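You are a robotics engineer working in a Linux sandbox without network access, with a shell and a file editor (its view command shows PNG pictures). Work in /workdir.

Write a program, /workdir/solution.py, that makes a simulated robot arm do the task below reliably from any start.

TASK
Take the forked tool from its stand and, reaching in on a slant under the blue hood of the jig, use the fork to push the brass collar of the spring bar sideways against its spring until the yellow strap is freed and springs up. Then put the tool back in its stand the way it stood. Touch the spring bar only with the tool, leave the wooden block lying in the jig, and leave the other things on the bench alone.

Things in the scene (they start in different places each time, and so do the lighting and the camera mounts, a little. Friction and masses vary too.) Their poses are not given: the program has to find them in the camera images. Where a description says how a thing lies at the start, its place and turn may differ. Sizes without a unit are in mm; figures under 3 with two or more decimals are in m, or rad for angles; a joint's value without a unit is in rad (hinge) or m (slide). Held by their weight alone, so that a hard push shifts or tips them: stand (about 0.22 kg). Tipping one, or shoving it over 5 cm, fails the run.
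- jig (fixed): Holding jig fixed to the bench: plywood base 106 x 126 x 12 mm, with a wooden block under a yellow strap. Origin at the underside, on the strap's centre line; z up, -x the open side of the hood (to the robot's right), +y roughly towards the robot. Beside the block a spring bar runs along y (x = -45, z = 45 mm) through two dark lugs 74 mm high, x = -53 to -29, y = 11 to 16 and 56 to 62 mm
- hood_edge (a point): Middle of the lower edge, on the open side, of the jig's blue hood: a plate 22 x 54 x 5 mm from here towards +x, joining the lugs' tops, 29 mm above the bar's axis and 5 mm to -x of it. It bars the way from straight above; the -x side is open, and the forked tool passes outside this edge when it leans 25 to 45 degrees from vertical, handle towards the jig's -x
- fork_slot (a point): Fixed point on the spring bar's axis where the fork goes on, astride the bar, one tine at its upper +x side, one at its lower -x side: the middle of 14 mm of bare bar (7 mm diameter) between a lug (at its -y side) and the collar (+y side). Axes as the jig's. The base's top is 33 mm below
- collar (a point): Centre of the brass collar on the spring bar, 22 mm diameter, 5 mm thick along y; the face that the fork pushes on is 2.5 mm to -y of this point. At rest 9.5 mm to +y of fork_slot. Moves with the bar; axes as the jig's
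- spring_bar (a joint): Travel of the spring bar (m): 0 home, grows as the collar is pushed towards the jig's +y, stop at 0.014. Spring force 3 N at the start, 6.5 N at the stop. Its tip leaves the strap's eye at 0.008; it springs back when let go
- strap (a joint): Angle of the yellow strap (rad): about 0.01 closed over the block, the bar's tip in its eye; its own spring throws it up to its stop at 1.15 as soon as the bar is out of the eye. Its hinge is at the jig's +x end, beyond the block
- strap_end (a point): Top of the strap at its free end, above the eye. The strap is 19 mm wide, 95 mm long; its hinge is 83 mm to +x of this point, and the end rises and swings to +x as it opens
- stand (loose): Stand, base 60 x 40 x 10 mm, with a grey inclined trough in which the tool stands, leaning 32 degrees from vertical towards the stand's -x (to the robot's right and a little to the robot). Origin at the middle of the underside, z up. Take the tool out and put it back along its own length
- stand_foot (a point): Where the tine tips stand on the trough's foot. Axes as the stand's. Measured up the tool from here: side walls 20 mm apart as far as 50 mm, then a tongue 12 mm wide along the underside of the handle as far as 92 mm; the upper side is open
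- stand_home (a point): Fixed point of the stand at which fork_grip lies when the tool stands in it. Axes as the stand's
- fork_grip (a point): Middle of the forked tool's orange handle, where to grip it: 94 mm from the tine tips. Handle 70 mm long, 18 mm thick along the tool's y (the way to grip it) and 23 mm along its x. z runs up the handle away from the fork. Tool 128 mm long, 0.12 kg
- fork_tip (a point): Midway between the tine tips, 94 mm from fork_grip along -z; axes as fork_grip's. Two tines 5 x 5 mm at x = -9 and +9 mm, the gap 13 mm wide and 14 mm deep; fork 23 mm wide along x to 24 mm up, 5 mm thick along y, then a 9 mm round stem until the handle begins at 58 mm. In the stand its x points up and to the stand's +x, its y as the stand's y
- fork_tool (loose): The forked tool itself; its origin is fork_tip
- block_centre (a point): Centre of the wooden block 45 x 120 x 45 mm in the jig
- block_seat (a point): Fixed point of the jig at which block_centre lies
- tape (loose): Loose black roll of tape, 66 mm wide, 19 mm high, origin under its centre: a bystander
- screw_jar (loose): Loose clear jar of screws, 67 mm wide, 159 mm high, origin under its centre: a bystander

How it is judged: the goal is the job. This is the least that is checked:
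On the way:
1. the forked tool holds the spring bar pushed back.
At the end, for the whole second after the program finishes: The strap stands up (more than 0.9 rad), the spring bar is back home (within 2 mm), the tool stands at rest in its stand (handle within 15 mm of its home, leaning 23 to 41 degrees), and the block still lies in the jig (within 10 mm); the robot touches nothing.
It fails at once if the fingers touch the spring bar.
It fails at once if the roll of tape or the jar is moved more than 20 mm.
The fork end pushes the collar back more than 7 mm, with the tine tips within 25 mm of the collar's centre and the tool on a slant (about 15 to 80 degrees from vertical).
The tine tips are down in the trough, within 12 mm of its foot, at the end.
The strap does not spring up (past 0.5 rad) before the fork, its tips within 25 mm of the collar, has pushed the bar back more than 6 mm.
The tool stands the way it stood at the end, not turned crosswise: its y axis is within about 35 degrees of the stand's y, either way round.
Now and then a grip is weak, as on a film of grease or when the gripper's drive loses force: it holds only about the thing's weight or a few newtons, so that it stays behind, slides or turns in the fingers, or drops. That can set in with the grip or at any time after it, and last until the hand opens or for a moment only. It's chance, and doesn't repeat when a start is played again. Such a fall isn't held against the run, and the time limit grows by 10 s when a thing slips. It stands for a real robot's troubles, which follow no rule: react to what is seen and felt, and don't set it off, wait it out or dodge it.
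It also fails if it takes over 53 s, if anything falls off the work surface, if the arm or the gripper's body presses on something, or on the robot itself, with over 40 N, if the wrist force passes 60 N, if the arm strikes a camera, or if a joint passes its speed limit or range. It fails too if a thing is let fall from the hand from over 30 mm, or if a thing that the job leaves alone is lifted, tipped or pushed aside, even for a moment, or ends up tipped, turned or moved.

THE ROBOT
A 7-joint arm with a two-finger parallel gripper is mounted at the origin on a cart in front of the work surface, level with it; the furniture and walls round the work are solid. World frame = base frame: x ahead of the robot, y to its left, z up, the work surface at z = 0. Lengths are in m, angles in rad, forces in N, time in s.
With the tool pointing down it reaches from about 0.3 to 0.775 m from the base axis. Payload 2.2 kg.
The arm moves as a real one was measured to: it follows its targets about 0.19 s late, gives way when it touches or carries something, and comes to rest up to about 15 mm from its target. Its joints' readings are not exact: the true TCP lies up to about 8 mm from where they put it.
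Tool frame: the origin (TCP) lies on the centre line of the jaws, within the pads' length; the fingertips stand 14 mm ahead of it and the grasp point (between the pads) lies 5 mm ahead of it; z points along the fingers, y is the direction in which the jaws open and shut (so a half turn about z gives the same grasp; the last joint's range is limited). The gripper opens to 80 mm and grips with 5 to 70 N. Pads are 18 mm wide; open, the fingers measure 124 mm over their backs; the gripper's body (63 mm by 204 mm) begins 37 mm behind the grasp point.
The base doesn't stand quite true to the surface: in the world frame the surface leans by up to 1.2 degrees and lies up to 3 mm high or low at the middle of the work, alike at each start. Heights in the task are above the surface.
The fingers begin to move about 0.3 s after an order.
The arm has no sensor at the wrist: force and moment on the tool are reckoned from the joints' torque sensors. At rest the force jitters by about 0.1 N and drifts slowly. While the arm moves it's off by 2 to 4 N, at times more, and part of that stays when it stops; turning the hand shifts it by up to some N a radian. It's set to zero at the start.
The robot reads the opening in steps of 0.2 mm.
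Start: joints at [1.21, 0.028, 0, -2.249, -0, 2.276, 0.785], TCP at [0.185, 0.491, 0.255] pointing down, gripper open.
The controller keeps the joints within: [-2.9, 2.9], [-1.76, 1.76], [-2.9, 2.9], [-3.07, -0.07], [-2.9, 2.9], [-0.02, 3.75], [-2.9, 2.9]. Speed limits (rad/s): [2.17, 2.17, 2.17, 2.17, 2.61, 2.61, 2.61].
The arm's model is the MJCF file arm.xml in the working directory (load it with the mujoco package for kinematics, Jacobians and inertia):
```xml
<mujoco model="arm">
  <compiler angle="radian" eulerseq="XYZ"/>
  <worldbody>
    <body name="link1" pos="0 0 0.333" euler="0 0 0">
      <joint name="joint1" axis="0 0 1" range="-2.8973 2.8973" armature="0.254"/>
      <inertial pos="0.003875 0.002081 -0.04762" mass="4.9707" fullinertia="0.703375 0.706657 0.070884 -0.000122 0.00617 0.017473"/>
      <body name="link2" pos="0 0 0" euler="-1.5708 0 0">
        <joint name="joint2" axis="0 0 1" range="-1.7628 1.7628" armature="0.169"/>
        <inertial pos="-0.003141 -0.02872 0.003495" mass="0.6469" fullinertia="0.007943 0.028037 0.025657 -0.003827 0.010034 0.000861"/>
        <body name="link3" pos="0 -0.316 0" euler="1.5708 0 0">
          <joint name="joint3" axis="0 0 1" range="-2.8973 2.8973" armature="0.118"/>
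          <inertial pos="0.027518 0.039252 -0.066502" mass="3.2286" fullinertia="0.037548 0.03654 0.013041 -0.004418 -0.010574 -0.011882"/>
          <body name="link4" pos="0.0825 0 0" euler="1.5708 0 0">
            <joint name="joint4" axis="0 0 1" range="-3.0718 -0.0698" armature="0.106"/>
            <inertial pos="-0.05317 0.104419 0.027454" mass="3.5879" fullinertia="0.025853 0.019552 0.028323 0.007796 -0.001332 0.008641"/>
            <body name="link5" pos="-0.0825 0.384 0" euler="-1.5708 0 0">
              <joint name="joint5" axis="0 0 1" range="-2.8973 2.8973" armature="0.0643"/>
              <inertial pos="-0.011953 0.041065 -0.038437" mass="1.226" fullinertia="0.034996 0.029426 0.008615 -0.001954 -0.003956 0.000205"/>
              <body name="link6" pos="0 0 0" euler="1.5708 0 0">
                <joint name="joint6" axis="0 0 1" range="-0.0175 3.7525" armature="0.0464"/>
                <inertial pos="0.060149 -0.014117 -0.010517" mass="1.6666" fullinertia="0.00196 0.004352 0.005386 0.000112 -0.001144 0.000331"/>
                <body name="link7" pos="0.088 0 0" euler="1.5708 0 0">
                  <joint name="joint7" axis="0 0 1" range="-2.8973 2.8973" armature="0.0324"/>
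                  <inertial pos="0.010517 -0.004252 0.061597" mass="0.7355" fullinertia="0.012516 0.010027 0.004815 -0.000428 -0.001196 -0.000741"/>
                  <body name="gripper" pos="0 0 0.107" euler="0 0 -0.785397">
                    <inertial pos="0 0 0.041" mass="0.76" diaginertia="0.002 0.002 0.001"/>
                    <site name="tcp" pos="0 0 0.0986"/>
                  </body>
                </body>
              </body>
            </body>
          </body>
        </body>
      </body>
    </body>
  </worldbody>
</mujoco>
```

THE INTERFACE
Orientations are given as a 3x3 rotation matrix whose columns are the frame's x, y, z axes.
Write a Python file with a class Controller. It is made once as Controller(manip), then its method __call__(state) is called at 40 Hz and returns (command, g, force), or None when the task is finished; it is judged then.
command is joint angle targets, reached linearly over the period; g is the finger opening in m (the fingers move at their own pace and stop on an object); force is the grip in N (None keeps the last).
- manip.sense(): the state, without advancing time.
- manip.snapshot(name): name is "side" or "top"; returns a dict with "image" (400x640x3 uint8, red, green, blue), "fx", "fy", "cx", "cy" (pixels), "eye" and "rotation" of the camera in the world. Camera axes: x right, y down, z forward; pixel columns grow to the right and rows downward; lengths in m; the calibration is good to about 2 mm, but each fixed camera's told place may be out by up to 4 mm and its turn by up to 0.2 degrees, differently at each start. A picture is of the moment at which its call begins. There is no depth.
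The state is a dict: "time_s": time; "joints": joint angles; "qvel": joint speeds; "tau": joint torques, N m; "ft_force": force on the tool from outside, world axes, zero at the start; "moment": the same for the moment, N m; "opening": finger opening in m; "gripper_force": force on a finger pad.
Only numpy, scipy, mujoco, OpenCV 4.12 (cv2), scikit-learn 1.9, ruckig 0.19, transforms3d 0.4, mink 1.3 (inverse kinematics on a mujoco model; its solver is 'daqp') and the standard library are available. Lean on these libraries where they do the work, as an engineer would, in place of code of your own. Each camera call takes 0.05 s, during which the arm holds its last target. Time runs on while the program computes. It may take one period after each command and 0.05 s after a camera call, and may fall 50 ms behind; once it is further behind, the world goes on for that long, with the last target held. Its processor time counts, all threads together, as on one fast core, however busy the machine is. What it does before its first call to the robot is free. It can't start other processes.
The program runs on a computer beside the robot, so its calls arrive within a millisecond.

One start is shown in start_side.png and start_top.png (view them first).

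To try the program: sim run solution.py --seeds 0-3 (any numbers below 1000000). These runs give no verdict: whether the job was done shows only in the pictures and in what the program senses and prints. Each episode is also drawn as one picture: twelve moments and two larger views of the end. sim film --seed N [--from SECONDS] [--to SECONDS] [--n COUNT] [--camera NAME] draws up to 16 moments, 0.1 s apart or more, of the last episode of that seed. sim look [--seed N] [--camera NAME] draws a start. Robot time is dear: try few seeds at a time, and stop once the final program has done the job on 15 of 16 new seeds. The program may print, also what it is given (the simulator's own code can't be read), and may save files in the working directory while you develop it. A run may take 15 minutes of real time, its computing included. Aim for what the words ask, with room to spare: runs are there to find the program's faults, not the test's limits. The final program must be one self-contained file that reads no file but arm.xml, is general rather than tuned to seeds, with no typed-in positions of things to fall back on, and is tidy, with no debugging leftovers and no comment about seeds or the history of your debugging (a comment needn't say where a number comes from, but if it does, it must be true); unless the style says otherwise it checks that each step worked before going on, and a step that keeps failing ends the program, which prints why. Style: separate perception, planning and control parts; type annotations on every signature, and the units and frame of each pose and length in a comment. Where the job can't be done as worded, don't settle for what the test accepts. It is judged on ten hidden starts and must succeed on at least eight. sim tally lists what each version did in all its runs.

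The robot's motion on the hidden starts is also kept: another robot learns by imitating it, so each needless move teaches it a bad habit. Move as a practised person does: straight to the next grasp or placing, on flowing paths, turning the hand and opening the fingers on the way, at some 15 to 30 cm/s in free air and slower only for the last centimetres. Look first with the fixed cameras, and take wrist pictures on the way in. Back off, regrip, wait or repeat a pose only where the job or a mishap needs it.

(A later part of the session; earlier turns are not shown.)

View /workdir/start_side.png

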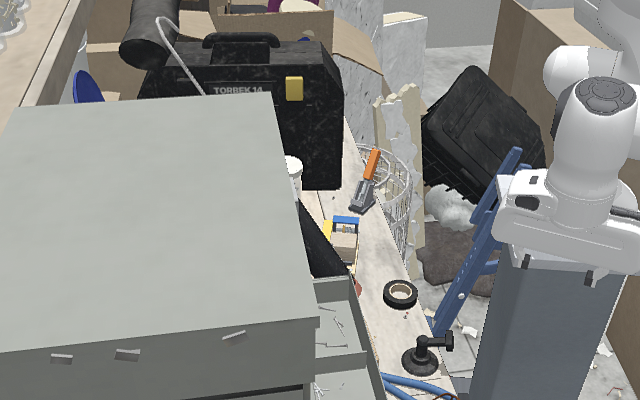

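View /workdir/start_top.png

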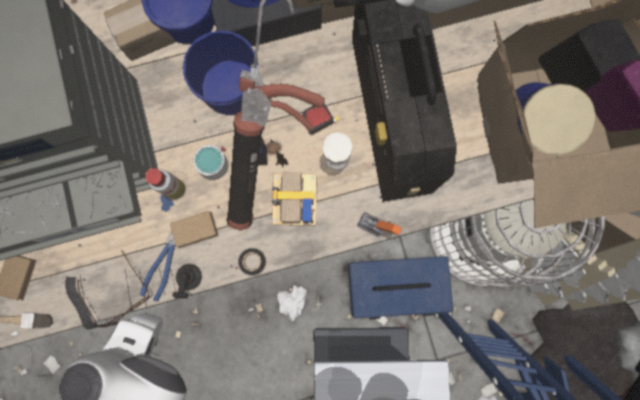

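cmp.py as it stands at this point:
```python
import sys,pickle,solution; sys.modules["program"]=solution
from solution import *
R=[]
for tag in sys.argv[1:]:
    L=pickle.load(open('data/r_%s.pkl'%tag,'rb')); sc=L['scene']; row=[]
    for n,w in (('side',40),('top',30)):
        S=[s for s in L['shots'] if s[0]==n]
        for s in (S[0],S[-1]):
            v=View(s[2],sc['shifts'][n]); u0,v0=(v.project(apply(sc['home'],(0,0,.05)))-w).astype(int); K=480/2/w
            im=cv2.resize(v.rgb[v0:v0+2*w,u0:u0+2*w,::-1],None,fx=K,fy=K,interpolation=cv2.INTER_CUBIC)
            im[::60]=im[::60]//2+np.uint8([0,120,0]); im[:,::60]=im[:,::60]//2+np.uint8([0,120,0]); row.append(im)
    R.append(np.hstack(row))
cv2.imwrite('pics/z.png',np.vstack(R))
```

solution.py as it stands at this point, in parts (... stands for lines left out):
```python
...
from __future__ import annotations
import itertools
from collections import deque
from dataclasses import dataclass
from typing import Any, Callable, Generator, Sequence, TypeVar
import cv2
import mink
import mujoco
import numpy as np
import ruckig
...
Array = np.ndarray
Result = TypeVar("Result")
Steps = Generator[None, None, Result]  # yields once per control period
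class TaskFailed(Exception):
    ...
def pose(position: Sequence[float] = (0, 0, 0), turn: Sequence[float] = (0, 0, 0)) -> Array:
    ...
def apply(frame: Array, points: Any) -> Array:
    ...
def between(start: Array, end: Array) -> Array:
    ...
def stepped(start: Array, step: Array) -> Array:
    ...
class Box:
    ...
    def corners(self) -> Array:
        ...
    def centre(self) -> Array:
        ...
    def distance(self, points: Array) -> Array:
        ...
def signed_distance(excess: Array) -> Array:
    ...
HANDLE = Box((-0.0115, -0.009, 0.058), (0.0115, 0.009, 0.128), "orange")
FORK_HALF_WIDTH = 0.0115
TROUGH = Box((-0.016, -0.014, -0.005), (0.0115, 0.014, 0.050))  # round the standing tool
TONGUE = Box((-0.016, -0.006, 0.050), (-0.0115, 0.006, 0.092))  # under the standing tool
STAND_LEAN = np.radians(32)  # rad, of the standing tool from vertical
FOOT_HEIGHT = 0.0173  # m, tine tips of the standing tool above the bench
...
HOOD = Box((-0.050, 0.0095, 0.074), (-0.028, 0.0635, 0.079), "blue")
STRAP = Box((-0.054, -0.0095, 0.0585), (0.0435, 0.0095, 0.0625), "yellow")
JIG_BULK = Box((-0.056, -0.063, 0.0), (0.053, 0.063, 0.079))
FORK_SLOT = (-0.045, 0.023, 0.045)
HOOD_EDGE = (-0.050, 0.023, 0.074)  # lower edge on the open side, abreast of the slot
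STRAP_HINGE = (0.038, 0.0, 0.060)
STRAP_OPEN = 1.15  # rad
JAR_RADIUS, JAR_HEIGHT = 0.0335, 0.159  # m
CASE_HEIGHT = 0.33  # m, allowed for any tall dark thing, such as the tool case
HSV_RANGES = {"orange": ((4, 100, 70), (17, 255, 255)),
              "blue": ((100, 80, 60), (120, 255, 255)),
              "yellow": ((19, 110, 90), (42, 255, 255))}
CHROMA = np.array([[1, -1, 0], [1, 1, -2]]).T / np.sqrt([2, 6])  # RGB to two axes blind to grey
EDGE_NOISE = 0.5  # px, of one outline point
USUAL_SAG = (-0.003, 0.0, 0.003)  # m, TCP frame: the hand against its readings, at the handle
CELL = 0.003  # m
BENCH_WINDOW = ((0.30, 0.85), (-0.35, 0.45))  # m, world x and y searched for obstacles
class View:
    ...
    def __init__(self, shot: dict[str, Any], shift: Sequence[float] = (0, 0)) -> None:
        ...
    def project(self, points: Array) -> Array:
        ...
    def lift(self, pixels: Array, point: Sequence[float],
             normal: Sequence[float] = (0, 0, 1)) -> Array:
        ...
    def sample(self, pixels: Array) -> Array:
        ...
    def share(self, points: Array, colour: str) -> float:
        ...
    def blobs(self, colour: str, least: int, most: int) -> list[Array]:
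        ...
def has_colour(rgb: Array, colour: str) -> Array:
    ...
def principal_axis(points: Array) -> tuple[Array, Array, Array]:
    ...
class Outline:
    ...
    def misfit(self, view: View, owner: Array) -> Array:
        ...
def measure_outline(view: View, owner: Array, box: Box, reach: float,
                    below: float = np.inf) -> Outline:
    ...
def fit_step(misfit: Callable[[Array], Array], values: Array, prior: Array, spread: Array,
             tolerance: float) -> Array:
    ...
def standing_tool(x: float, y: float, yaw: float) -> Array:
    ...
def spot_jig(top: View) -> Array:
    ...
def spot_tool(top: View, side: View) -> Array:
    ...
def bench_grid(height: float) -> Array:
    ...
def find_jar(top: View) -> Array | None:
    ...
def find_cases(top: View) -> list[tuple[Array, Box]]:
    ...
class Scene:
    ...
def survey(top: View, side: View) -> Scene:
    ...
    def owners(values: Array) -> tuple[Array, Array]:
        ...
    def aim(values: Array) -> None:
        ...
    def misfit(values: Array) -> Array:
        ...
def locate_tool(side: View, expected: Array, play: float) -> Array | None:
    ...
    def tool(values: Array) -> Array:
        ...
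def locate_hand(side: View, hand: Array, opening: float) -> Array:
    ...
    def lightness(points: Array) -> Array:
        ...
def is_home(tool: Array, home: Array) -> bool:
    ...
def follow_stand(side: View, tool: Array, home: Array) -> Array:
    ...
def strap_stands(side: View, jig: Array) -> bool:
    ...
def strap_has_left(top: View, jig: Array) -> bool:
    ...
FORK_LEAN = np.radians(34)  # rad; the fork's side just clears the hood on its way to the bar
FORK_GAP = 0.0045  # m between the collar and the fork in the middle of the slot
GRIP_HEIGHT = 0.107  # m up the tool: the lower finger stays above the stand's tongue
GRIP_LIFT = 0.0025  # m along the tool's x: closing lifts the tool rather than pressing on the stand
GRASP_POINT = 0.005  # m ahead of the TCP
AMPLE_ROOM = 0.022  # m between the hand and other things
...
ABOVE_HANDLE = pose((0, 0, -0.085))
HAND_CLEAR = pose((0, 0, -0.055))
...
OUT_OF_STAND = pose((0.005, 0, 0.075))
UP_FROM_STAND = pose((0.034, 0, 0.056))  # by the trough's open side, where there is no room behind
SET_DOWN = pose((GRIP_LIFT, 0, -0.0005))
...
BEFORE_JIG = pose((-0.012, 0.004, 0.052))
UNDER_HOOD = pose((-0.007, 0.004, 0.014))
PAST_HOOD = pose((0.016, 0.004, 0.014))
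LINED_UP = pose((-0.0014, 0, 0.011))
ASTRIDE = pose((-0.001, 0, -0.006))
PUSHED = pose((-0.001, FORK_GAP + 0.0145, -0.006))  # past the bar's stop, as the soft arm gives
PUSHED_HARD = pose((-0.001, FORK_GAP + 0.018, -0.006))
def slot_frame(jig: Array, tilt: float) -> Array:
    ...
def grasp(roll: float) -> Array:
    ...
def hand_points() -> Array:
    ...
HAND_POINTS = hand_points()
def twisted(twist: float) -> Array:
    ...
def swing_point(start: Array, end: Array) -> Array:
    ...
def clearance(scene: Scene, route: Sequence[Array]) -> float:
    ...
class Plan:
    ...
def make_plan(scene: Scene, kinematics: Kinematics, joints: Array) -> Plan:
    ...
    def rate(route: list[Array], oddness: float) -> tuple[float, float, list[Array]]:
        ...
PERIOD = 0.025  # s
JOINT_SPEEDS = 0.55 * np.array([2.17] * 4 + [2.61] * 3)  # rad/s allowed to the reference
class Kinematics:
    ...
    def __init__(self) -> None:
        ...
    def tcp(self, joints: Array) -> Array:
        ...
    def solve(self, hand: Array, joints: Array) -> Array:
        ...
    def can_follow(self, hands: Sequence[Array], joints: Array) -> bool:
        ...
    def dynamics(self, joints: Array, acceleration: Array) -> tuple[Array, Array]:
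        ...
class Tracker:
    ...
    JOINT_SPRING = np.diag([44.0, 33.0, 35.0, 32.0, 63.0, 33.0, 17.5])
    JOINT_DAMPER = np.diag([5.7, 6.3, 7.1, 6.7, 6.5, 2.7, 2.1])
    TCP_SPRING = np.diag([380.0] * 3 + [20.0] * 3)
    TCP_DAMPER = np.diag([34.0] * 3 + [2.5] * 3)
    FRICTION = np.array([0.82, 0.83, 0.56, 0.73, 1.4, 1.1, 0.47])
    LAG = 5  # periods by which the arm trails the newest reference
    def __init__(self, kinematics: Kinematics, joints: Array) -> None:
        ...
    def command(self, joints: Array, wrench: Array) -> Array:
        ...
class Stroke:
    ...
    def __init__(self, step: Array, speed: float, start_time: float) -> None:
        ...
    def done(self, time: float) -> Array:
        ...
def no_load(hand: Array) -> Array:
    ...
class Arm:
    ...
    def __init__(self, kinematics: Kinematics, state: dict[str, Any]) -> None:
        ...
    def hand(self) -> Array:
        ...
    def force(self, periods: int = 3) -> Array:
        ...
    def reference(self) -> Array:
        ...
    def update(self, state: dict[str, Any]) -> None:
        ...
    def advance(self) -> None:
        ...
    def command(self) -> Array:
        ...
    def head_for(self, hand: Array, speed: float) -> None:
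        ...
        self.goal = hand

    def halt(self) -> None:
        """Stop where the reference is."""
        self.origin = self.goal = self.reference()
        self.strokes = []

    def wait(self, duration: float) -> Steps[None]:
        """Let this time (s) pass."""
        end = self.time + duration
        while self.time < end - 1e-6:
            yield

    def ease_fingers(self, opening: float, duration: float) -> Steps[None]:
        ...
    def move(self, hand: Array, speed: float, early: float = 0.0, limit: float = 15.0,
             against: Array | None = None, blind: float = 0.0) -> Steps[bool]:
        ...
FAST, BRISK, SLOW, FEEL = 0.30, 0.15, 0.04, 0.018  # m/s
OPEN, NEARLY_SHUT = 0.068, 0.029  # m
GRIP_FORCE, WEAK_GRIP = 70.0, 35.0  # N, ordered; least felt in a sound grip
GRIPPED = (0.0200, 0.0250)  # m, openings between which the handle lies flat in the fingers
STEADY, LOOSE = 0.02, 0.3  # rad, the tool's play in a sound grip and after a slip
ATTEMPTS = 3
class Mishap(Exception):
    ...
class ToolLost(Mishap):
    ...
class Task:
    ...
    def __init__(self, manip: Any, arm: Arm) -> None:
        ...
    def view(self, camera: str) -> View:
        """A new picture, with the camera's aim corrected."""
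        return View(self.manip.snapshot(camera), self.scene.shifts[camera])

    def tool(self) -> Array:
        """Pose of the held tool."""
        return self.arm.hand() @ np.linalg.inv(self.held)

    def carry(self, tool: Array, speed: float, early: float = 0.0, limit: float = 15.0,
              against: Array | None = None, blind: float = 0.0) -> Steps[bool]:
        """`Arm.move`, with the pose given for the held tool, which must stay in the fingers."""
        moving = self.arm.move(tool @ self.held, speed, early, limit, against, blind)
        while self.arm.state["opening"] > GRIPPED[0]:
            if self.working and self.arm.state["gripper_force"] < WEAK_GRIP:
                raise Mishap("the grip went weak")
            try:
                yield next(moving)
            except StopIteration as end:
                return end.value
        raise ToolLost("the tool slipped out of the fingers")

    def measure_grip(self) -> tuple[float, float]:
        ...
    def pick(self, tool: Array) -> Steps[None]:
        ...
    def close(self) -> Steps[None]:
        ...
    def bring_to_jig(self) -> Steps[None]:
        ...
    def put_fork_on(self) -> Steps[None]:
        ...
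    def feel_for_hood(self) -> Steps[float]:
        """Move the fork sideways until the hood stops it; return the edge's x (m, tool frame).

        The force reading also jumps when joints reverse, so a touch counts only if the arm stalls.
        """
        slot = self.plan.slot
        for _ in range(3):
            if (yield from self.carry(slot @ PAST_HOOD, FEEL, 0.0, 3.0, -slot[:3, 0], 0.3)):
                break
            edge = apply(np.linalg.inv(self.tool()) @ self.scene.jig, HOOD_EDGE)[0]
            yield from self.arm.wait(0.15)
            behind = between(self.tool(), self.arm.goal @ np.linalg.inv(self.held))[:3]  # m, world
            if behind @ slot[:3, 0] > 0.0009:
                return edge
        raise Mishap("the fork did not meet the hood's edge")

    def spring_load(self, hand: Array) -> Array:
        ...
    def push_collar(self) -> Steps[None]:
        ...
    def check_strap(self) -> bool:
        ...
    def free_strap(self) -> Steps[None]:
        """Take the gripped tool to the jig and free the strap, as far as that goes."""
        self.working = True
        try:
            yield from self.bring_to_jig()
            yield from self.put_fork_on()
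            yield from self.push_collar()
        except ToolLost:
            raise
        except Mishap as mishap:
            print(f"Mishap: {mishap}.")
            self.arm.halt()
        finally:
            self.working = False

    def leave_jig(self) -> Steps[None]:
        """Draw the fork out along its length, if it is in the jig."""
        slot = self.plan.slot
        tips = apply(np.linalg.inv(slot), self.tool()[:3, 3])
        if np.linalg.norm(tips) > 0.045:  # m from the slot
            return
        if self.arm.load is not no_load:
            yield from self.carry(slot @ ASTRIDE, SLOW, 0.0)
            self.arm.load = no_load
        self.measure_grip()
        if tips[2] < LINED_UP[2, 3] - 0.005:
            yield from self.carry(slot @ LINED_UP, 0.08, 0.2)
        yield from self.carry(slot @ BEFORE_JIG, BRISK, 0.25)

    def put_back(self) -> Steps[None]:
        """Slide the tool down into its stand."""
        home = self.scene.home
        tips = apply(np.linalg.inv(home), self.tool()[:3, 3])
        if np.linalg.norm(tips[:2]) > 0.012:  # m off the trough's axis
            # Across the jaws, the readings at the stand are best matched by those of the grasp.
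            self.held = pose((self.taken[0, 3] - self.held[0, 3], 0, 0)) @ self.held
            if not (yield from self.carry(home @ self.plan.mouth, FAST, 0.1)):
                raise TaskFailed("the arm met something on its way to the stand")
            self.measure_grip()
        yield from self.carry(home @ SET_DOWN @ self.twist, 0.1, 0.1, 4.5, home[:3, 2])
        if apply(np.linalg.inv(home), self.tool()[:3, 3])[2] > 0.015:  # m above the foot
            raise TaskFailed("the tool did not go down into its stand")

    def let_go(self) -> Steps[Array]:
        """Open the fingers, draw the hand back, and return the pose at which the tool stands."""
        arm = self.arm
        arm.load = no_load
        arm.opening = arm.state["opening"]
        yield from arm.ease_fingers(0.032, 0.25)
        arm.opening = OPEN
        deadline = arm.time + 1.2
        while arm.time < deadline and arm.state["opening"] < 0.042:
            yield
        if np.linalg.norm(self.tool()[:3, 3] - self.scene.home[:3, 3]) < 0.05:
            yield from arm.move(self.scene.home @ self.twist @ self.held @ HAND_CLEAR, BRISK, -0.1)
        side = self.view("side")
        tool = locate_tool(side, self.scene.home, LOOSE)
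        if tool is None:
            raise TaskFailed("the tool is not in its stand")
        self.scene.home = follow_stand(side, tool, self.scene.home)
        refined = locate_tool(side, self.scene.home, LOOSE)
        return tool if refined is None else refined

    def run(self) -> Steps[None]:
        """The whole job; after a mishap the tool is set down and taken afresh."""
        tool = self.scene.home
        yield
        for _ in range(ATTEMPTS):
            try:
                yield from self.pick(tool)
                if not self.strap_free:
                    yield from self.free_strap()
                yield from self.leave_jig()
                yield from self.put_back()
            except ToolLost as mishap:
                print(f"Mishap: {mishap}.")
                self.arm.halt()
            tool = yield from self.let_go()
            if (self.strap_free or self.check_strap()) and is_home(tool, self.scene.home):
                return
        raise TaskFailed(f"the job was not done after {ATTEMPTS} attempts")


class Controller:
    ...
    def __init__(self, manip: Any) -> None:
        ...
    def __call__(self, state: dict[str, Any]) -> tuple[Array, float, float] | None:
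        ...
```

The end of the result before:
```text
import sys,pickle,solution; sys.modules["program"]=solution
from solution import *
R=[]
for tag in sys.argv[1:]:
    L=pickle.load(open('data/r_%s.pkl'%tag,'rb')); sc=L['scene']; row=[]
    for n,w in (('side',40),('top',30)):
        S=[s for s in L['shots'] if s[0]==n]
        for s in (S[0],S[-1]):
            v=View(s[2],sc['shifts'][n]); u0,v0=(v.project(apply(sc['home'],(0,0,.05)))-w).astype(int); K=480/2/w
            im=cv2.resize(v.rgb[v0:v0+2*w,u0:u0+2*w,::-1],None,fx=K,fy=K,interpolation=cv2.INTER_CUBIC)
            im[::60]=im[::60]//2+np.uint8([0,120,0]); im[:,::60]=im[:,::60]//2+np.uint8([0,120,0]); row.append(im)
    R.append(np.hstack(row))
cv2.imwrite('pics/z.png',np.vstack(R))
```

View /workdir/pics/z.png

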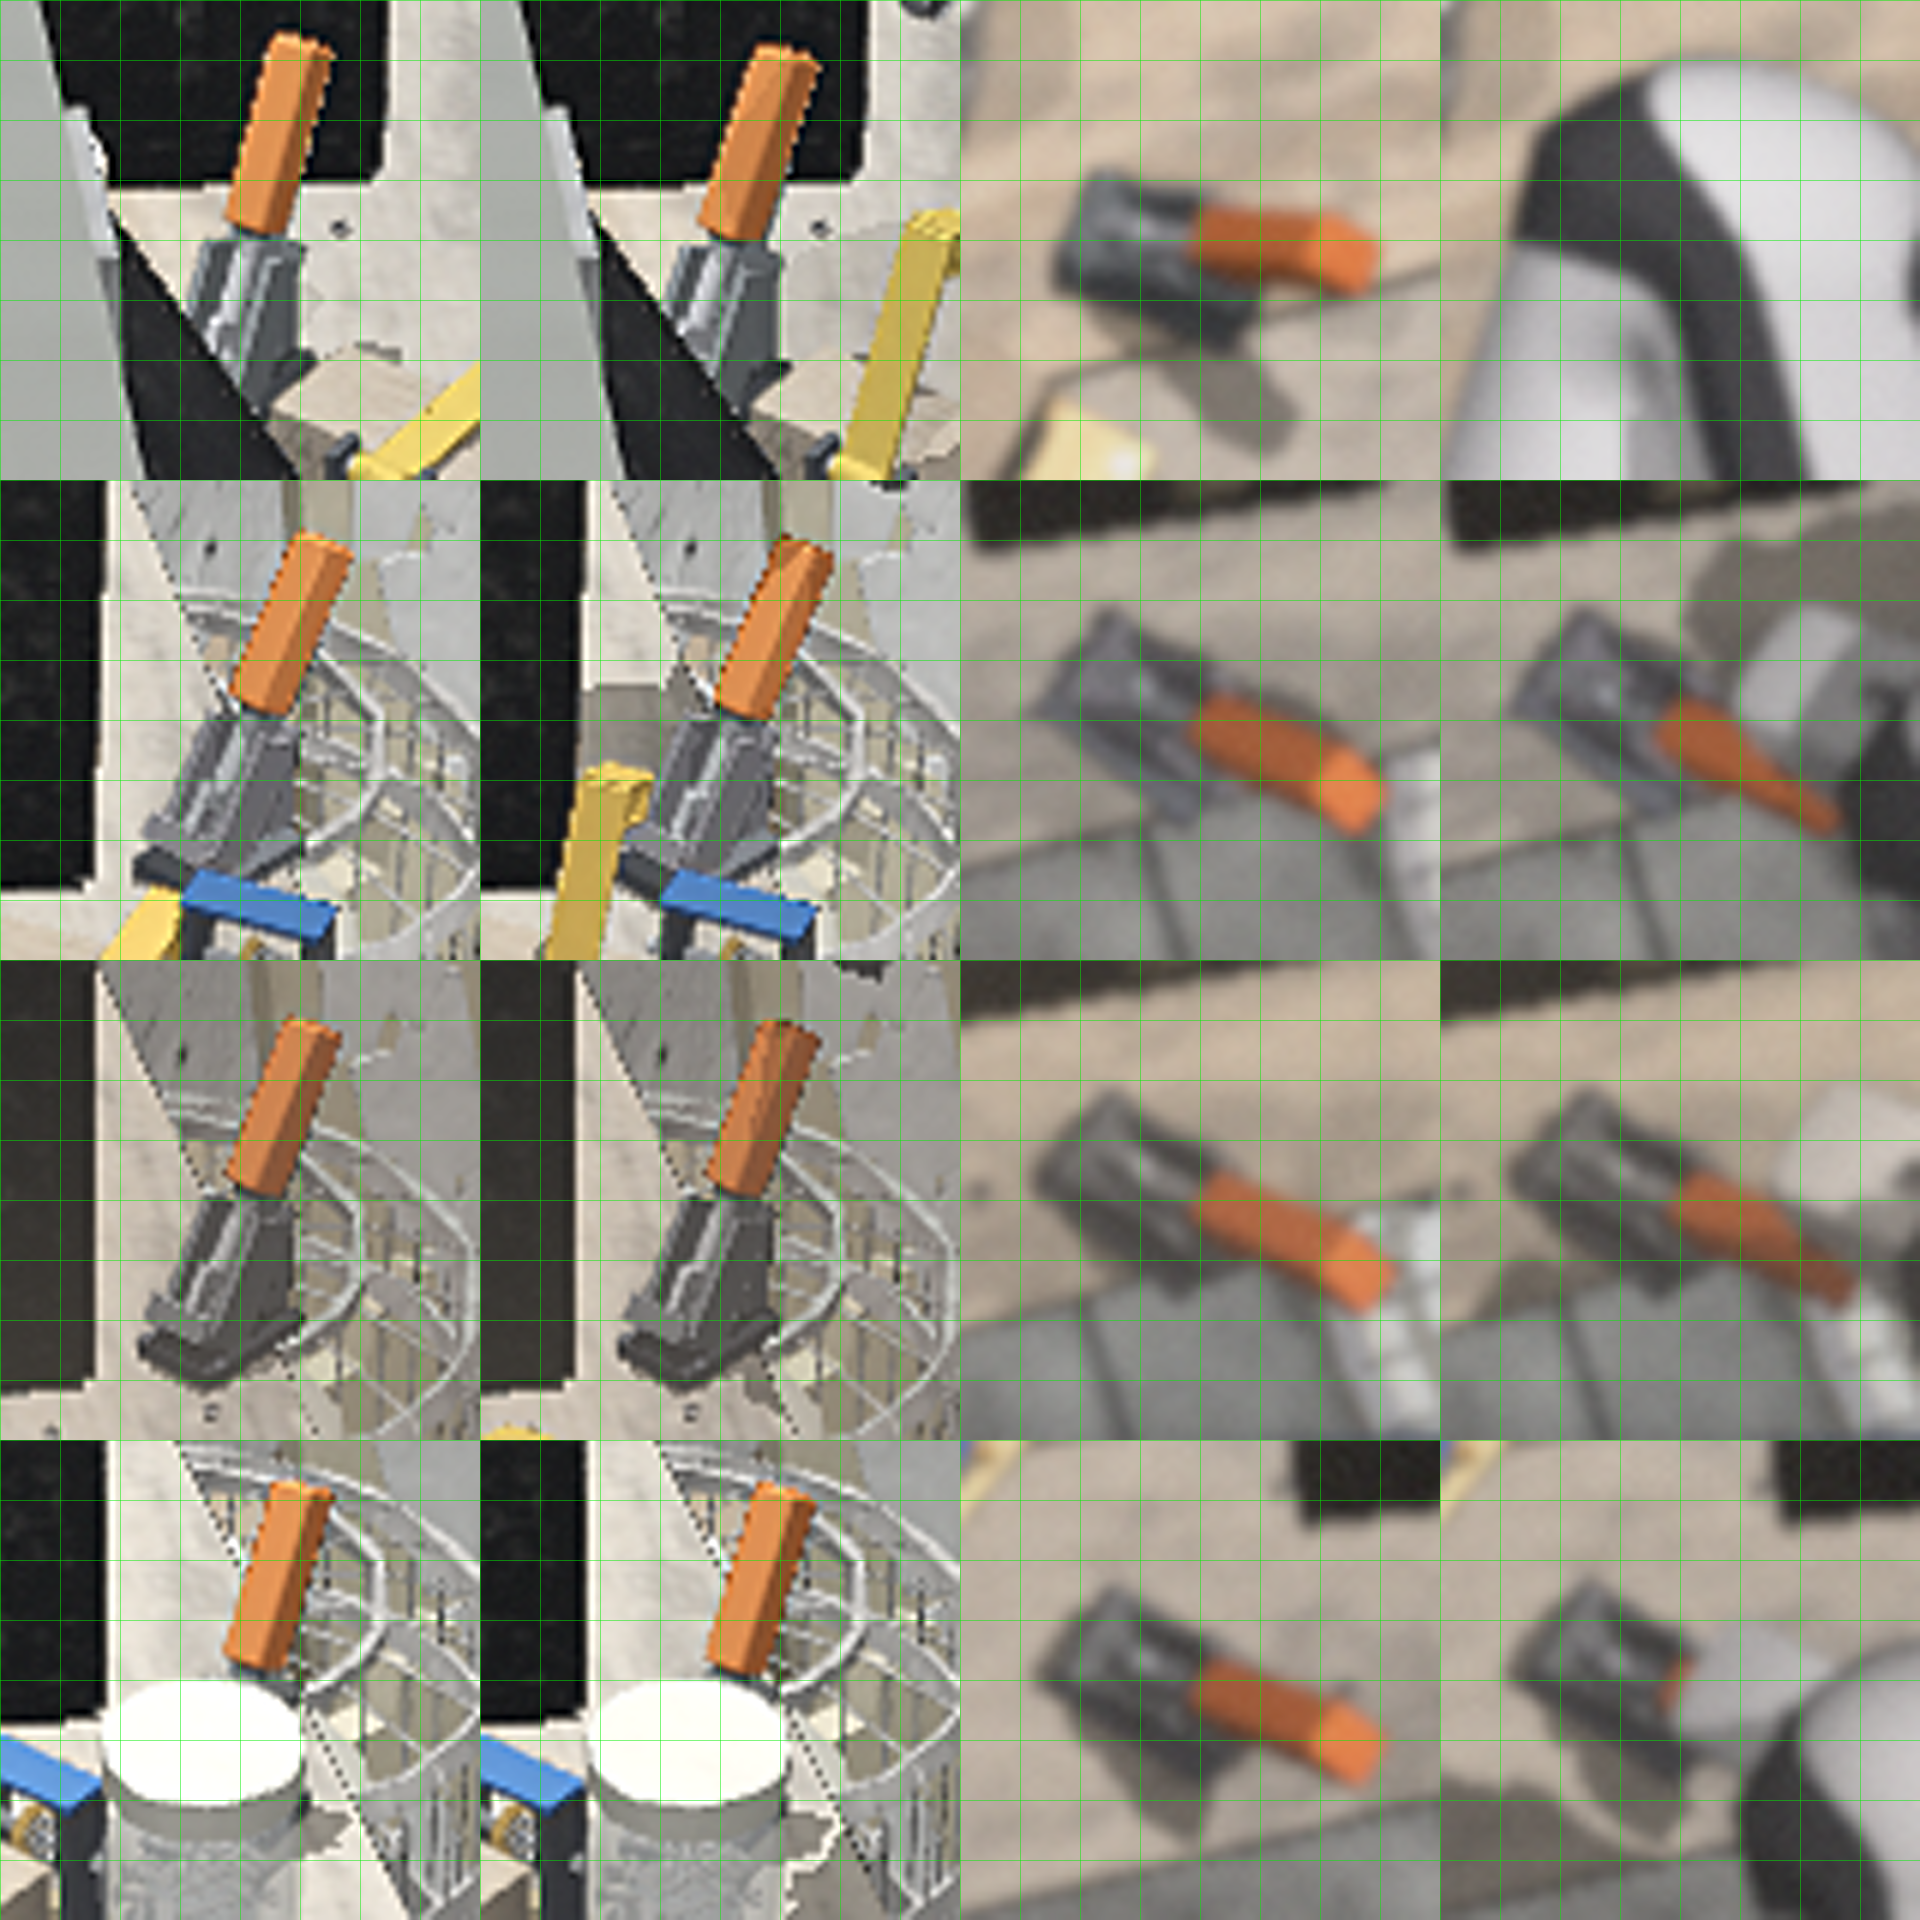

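```bash
cd /workdir && cat > ends.py <<'E'
import sys,glob,cv2,numpy as np,os
R=[]
for s in sys.argv[1:]:
    f=max(glob.glob(f'pics/film_*_{s}.png'),key=os.path.getmtime); im=cv2.imread(f)
    a=cv2.resize(im[830:1030,170:420],None,fx=2,fy=2,interpolation=cv2.INTER_CUBIC); b=cv2.resize(im[810:1010,820:1030],None,fx=2,fy=2,interpolation=cv2.INTER_CUBIC)
    r=np.hstack([a,b]); cv2.putText(r,s,(5,25),0,.9,(0,255,255),2); R.append(r)
if len(R)%2: R.append(R[0]*0)
cv2.imwrite('pics/z.png',np.vstack([np.hstack(R[i:i+2]) for i in range(0,len(R),2)]))
E
sim run solution.py --seeds 100-105; python ends.py 100 101 102 103 104 105
```

View /workdir/pics/z.png

```text
seed 100: ran (7.76 s, 0.08 s of it while the program computed)
  peaks (forces smoothed over 0.04 s; joint_speed as a share of its limit): {'wrist_N': 5.6, 'joint_speed': 0.38}
  printed:
    Mishap: the grip went weak.
    Stopped: the tool did not go down into its stand.
seed 101: ran (16.9 s, 0.12 s of it while the program computed)
  peaks (forces smoothed over 0.04 s; joint_speed as a share of its limit): {'wrist_N': 5.71, 'joint_speed': 0.37}
seed 102: ran (17.14 s, 0.14 s of it while the program computed)
  peaks (forces smoothed over 0.04 s; joint_speed as a share of its limit): {'wrist_N': 5.91, 'joint_speed': 0.35}
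seed 103: ran (16.77 s, 0.14 s of it while the program computed)
  peaks (forces smoothed over 0.04 s; joint_speed as a share of its limit): {'wrist_N': 6.98, 'joint_speed': 0.37}
seed 104: ran (17.0 s, 0.25 s of it while the program computed)
  peaks (forces smoothed over 0.04 s; joint_speed as a share of its limit): {'wrist_N': 5.98, 'joint_speed': 0.45}
seed 105: ran (18.02 s, 0.1 s of it while the program computed)
  peaks (forces smoothed over 0.04 s; joint_speed as a share of its limit): {'wrist_N': 6.14, 'joint_speed': 0.38}
seed 100 drawn, picture: /workdir/pics/film_73_100.png
seed 101 drawn, picture: /workdir/pics/film_73_101.png
seed 102 drawn, picture: /workdir/pics/film_73_102.png
seed 103 drawn, picture: /workdir/pics/film_73_103.png
seed 104 drawn, picture: /workdir/pics/film_73_104.png
seed 105 drawn, picture: /workdir/pics/film_73_105.png
6 run
```

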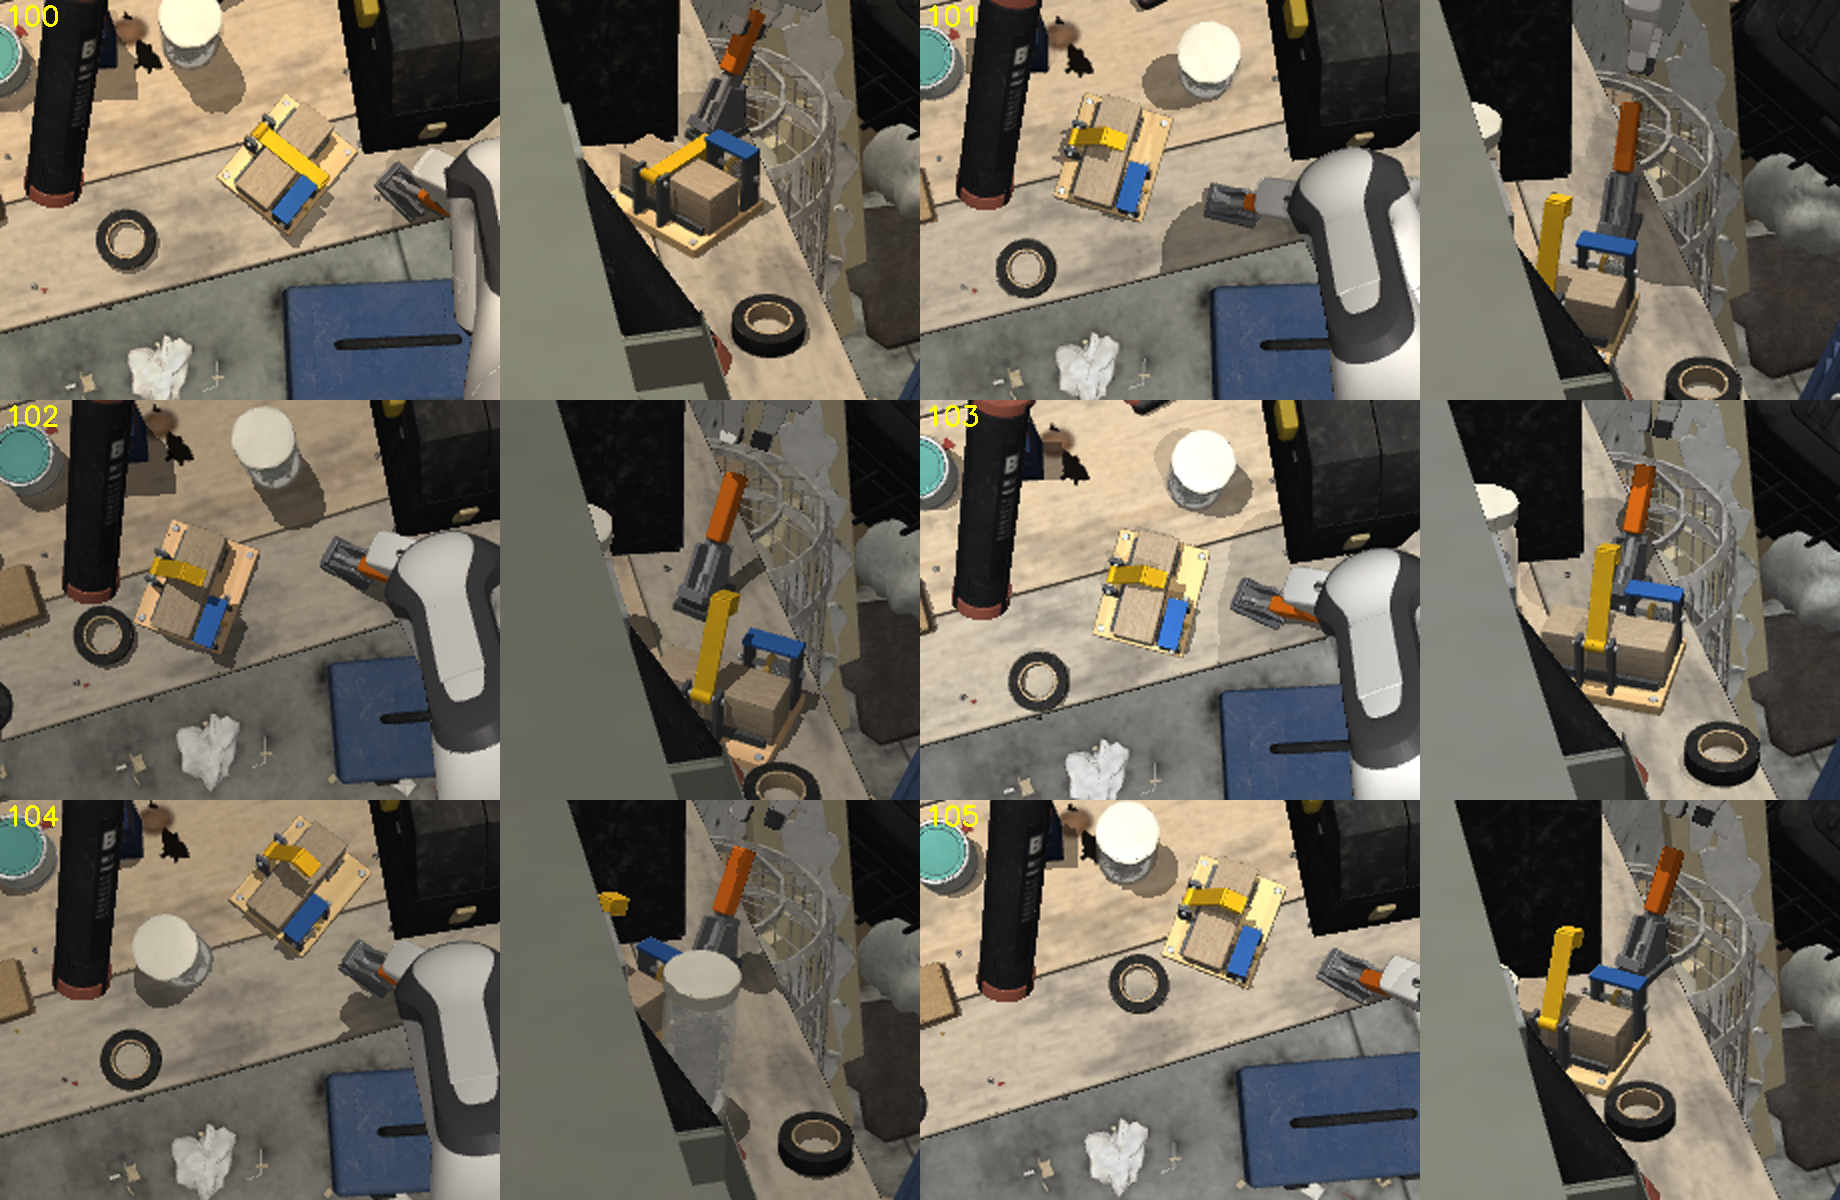

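```bash
cd /workdir && sim film --seed 100 --from 4.2 --to 7.0 --n 12 --camera side
```

```text
picture: /workdir/pics/part_2_100.png
```

View /workdir/pics/part_2_100.png

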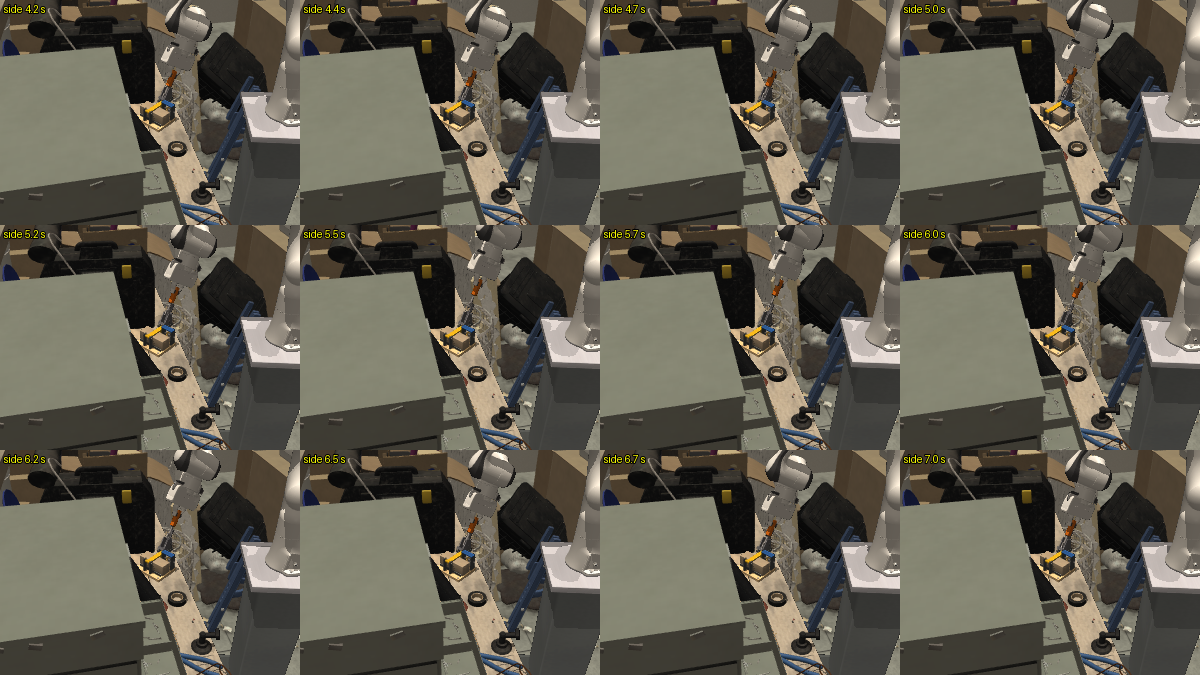

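```bash
cd /workdir && python - <<'E'
s=open('solution.py').read()
def rep(a,b):
    global s
    assert s.count(a)==1,(s.count(a),a)
    s=s.replace(a,b)
rep('''    def wait(self, duration: float) -> Steps[None]:''','''    def brake(self) -> Steps[None]:
        """Come to a gentle stop, which does not shake a loosely held tool."""
        for pace in np.linspace(self.pace, 0, 10)[1:]:
            self.pace = pace
            yield
        self.halt()
        self.pace = 1.0

    def wait(self, duration: float) -> Steps[None]:''')
rep('''            print(f"Mishap: {mishap}.")
            self.arm.halt()
        finally:''','''            print(f"Mishap: {mishap}.")
            yield from self.arm.brake()
            self.measure_grip()
        finally:''')
rep('''                print(f"Mishap: {mishap}.")
                self.arm.halt()
''','''                print(f"Mishap: {mishap}.")
                yield from self.arm.brake()
''')
a=s.index('    def put_back(self)'); b=s.index('    def let_go(self)')
s=s[:a]+'''    def put_back(self) -> Steps[None]:
        """Slide the tool down into its stand, backing out again if it catches on the way."""
        home = self.scene.home
        in_trough = TROUGH.distance(self.tips_in(home)) < 0
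        for _ in range(ATTEMPTS):
            if not in_trough:
                # Across the jaws, the readings at the stand are best matched by those of the grasp.
                self.held = pose((self.taken[0, 3] - self.held[0, 3], 0, 0)) @ self.held
                if not (yield from self.carry(home @ self.plan.mouth, FAST, 0.1)):
                    raise TaskFailed("the arm met something on its way to the stand")
                self.measure_grip()
            if (yield from self.carry(home @ SET_DOWN @ self.twist, 0.1, 0.1, 4.5, home[:3, 2])):
                return
            # Stopped short: the tool is caught, or it has slid in the fingers and is down already.
            yield from self.arm.wait(0.15)
            self.measure_grip()
            if self.tips_in(home)[2] < 0.010:  # m above the foot
                return
            in_trough = False
        raise TaskFailed("the tool did not go down into its stand")

'''+s[b:]
rep('''    def carry(self, tool''','''    def tips_in(self, frame: Array) -> Array:
        """Position (m) of the held tool's tips in the frame that has this pose."""
        return apply(np.linalg.inv(frame), self.tool()[:3, 3])

    def carry(self, tool''')
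rep('''        tips = apply(np.linalg.inv(slot), self.tool()[:3, 3])
''','''        tips = self.tips_in(slot)
''')
rep('''        if np.linalg.norm(self.tool()[:3, 3] - self.scene.home[:3, 3]) < 0.05:
''','''        if np.linalg.norm(self.tips_in(self.scene.home)) < 0.05:  # m
''')
open('solution.py','w').write(s)
E
cat > faults.py <<'E'

# test wrapper: orders a poor grip, to exercise the recovery code
import os as _os
_C2=Controller
class Controller(_C2):
    t0=None; over=False
    def __call__(s,st):
        t=_S.get('task'); on=False
        if t and not s.over:
            if s.t0 is None and st['gripper_force']>50 and t.working and (TRIG): s.t0=st['time_s']; _p('FAULT')
            if s.t0 is not None:
                if s.arm.opening>0.001: s.over=True
                else: on=True
        if on and HIDE: st=dict(st,gripper_force=70.)
        r=_C2.__call__(s,st)
        if r is None or not on: return r
        return r[0],(0.0245 if st['time_s']-s.t0<SLIDE else r[1]),5.
E
mk(){ cat solution.py devtail.py > dev.py; sed "s/TRIG/$1/; s/HIDE/$2/; s/SLIDE/$3/" faults.py >> dev.py; sim run dev.py --seeds $4; }
mk "t.tips_in(t.scene.home)[2]>0.05" False 0 100; mk "True" True 0 101
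```

```text
seed 100: ran (23.42 s, 0.14 s of it while the program computed)
  peaks (forces smoothed over 0.04 s; joint_speed as a share of its limit): {'wrist_N': 6.14, 'joint_speed': 0.38}
  printed:
    0.00 524_75 home [493.5 -54.8  16.9]
    0.00 roll 0 twist 0 tilt 0
    3.29 hand [-1.7  0.   0.7]
    5.37 FAULT
    Mishap: the grip went weak.
    5.42 FORCE DROP
    5.64 look 3 [ 0.  -0.5 -1.2  0.5 -0.  -0. ]
    5.84 look 4 [-0.   0.3  0.   0.3 -0.  -0. ]
    9.04 hand [-1.5 -0.   1. ]
    12.09 look 9 [0.  1.4 0.2 0.8 0.  0. ]
    13.89 contact [-3.3 -0.7 -4. ]
    14.04 hood x err 2.1 stall 6.4
    14.04 look 10 [-0.   0.2  0.   0.9  0.   0. ]
    17.24 look 12 [ 0.  -0.4 -0.5 -0.1  0.  -0. ]
    19.17 look 13 [-0.   0.7 -0.4  0.2 -0.   0. ]
    21.97 end held [ 0.   3.4 -1.6  1.8  0.  -0. ]
    strap True True
seed 100 drawn, picture: /workdir/pics/film_74_100.png
1 run
seed 101: ran (31.05 s, 0.12 s of it while the program computed)
  peaks (forces smoothed over 0.04 s; joint_speed as a share of its limit): {'wrist_N': 10.58, 'joint_speed': 0.37}
  printed:
    0.00 534_198 home [480.3  69.   18.1]
    0.00 roll 5 twist 0 tilt 0
    2.98 hand [-2.4 -0.   2.8]
    4.33 FAULT
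    5.92 wide 3 [ 0.  -0.1 -5.9 -1.2 -0.  -0. ]
    5.92 look 3 [ 0.   0.7 -5.9 -0.5 -0.  -0. ]
    7.65 contact [ 1.1 -3.6 -1.9]
    7.80 hood x err 5.1 stall 1.4
    7.80 look 4 [ 0.   1.  -1.7  0.7 -0.   0. ]
    Mishap: the strap stayed down.
    11.97 look 9 [ 0.  -0.1 -0.3 -0.  -0.  -0. ]
    11.97 look 10 [-0.  -0.2 -0.  -0.1 -0.   0. ]
    13.82 wide 11 [-0.  -4.9 -0.1 -2.3  0.   0. ]
    13.82 look 11 [-0.  -3.  -0.1 -0.9  0.   0. ]
    17.07 hand [-2.  -0.   2.5]
    20.02 look 16 [ 0.   0.8 -0.8 -0.4 -0.  -0. ]
    21.60 contact [ 1.1 -4.2 -1.9]
    21.75 hood x err -0.6 stall 5.4
    21.75 look 17 [ 0.   1.3  0.   0.6 -0.   0. ]
    24.95 wide 19 [ 0.  -5.8 -0.  -3.   0.  -0. ]
    24.95 look 19 [ 0.  -3.7 -0.1 -1.4  0.  -0. ]
    26.80 look 20 [ 0.  -2.1 -0.1 -0.5  0.   0. ]
    29.60 end held [ 0.  -2.  -3.7 -1.6  0.   0. ]
    strap True True
seed 101 drawn, picture: /workdir/pics/film_75_101.png
1 run
```

View /workdir/pics/film_75_101.png

```bash
cd /workdir && sed -i 's/ and t.working and / and /' faults.py; mk(){ cat solution.py devtail.py > dev.py; sed "s/TRIG/$1/; s/HIDE/$2/; s/SLIDE/$3/" faults.py >> dev.py; sim run dev.py --seeds $4; }
mk "t.strap_free and np.linalg.norm(t.tips_in(t.scene.home))<0.072" True 0.05 102
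```

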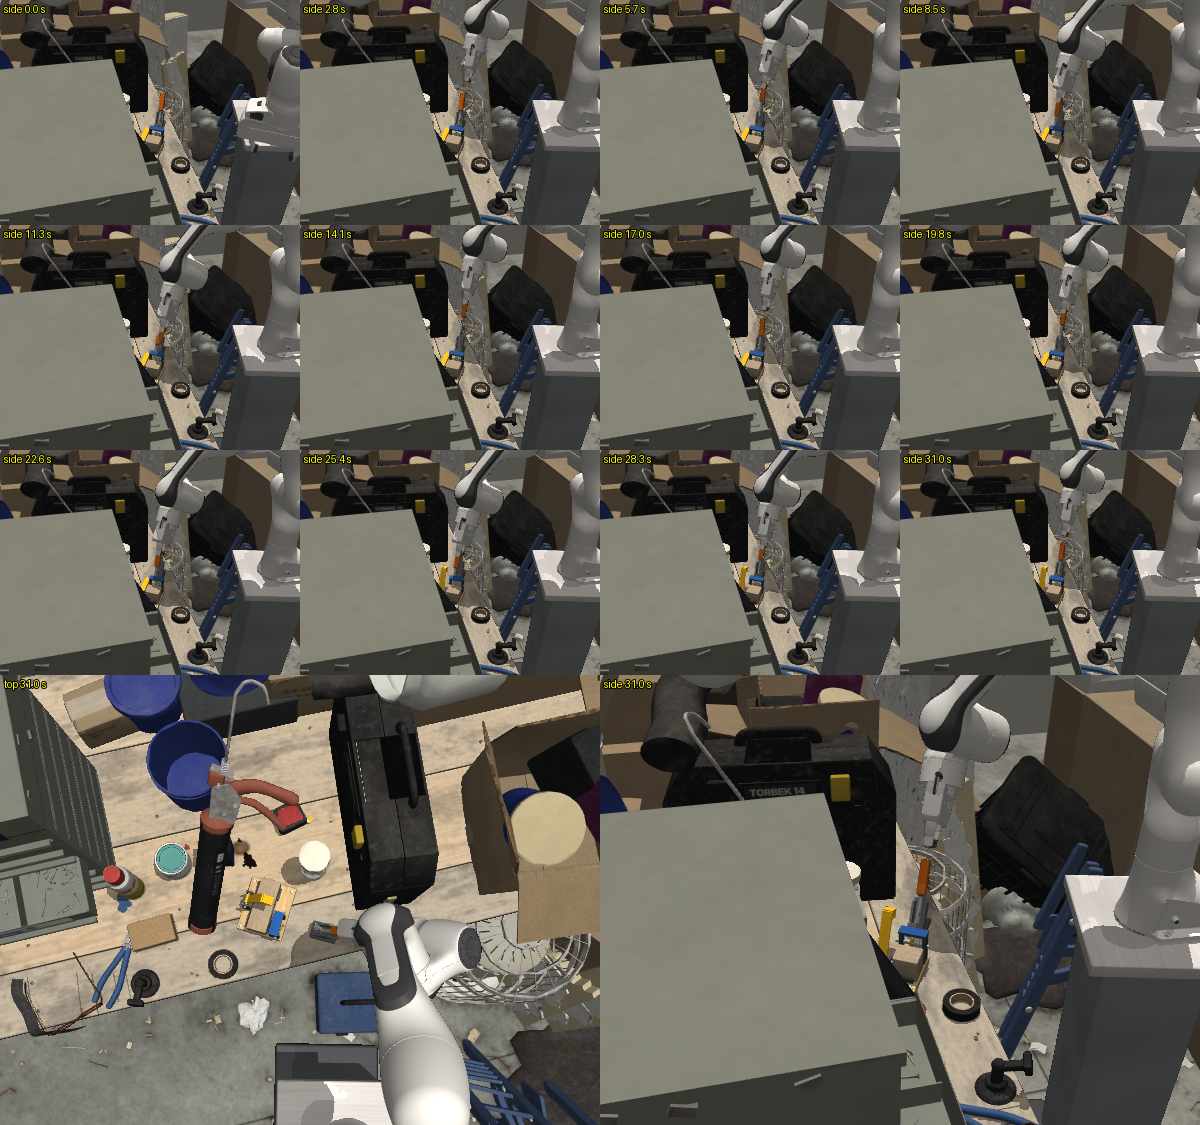

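```text
seed 102: ran (17.25 s, 0.12 s of it while the program computed)
  peaks (forces smoothed over 0.04 s; joint_speed as a share of its limit): {'wrist_N': 5.92, 'joint_speed': 0.35}
  printed:
    0.00 488_224 home [511.5  55.2  18.8]
    0.00 roll 0 twist 0 tilt 0
    2.98 hand [-1.7 -0.   2. ]
    6.08 look 3 [ 0.  -1.1 -0.9  0.  -0.  -0. ]
    7.65 contact [ 0.2 -3.  -2.5]
    7.80 hood x err -0.1 stall 5.0
    7.80 look 4 [ 0.  -0.2  0.3 -0.2  0.   0. ]
    11.00 look 6 [ 0.  -0.9  0.1 -0.8  0.   0. ]
    13.00 look 7 [ 0.   0.3 -0.8  0.9 -0.  -0. ]
    13.30 FAULT
    15.80 end held [ 0.  -0.3 -3.4 -0.   0.  -0. ]
    strap True True
seed 102 drawn, picture: /workdir/pics/film_76_102.png
1 run
```

```bash
cd /workdir && sed -i 's/if behind @ slot\[:3, 0\] > 0.0009:/if behind @ slot[:3, 0] > 0.002:/' solution.py; mk(){ cat solution.py devtail.py > dev.py; sed "s/TRIG/$1/; s/HIDE/$2/; s/SLIDE/$3/" faults.py >> dev.py; sim run dev.py --seeds $4; }
mk "t.strap_free and np.linalg.norm(t.tips_in(t.scene.home))<0.072" True 0.125 102; python cmp.py 488_224
```

View /workdir/pics/z.png

```text
seed 102: ran (17.25 s, 0.1 s of it while the program computed)
  peaks (forces smoothed over 0.04 s; joint_speed as a share of its limit): {'wrist_N': 5.94, 'joint_speed': 0.35}
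  printed:
    0.00 488_224 home [511.5  55.2  18.8]
    0.00 roll 0 twist 0 tilt 0
    2.95 hand [-1.7 -0.   2. ]
    6.05 look 3 [ 0.  -1.1 -1.   0.   0.   0. ]
    7.65 contact [ 0.3 -3.1 -2.8]
    7.80 hood x err -0.0 stall 5.3
    7.80 look 4 [-0.  -0.   0.2  0.   0.   0. ]
    11.00 look 6 [ 0.  -0.9  0.1 -0.7 -0.   0. ]
    13.00 look 7 [ 0.   0.3 -0.7  0.9  0.   0. ]
    13.30 FAULT
    15.80 end held [ 0.  -0.  -3.4  0.2 -0.   0. ]
    strap True True
seed 102 drawn, picture: /workdir/pics/film_77_102.png
1 run
```

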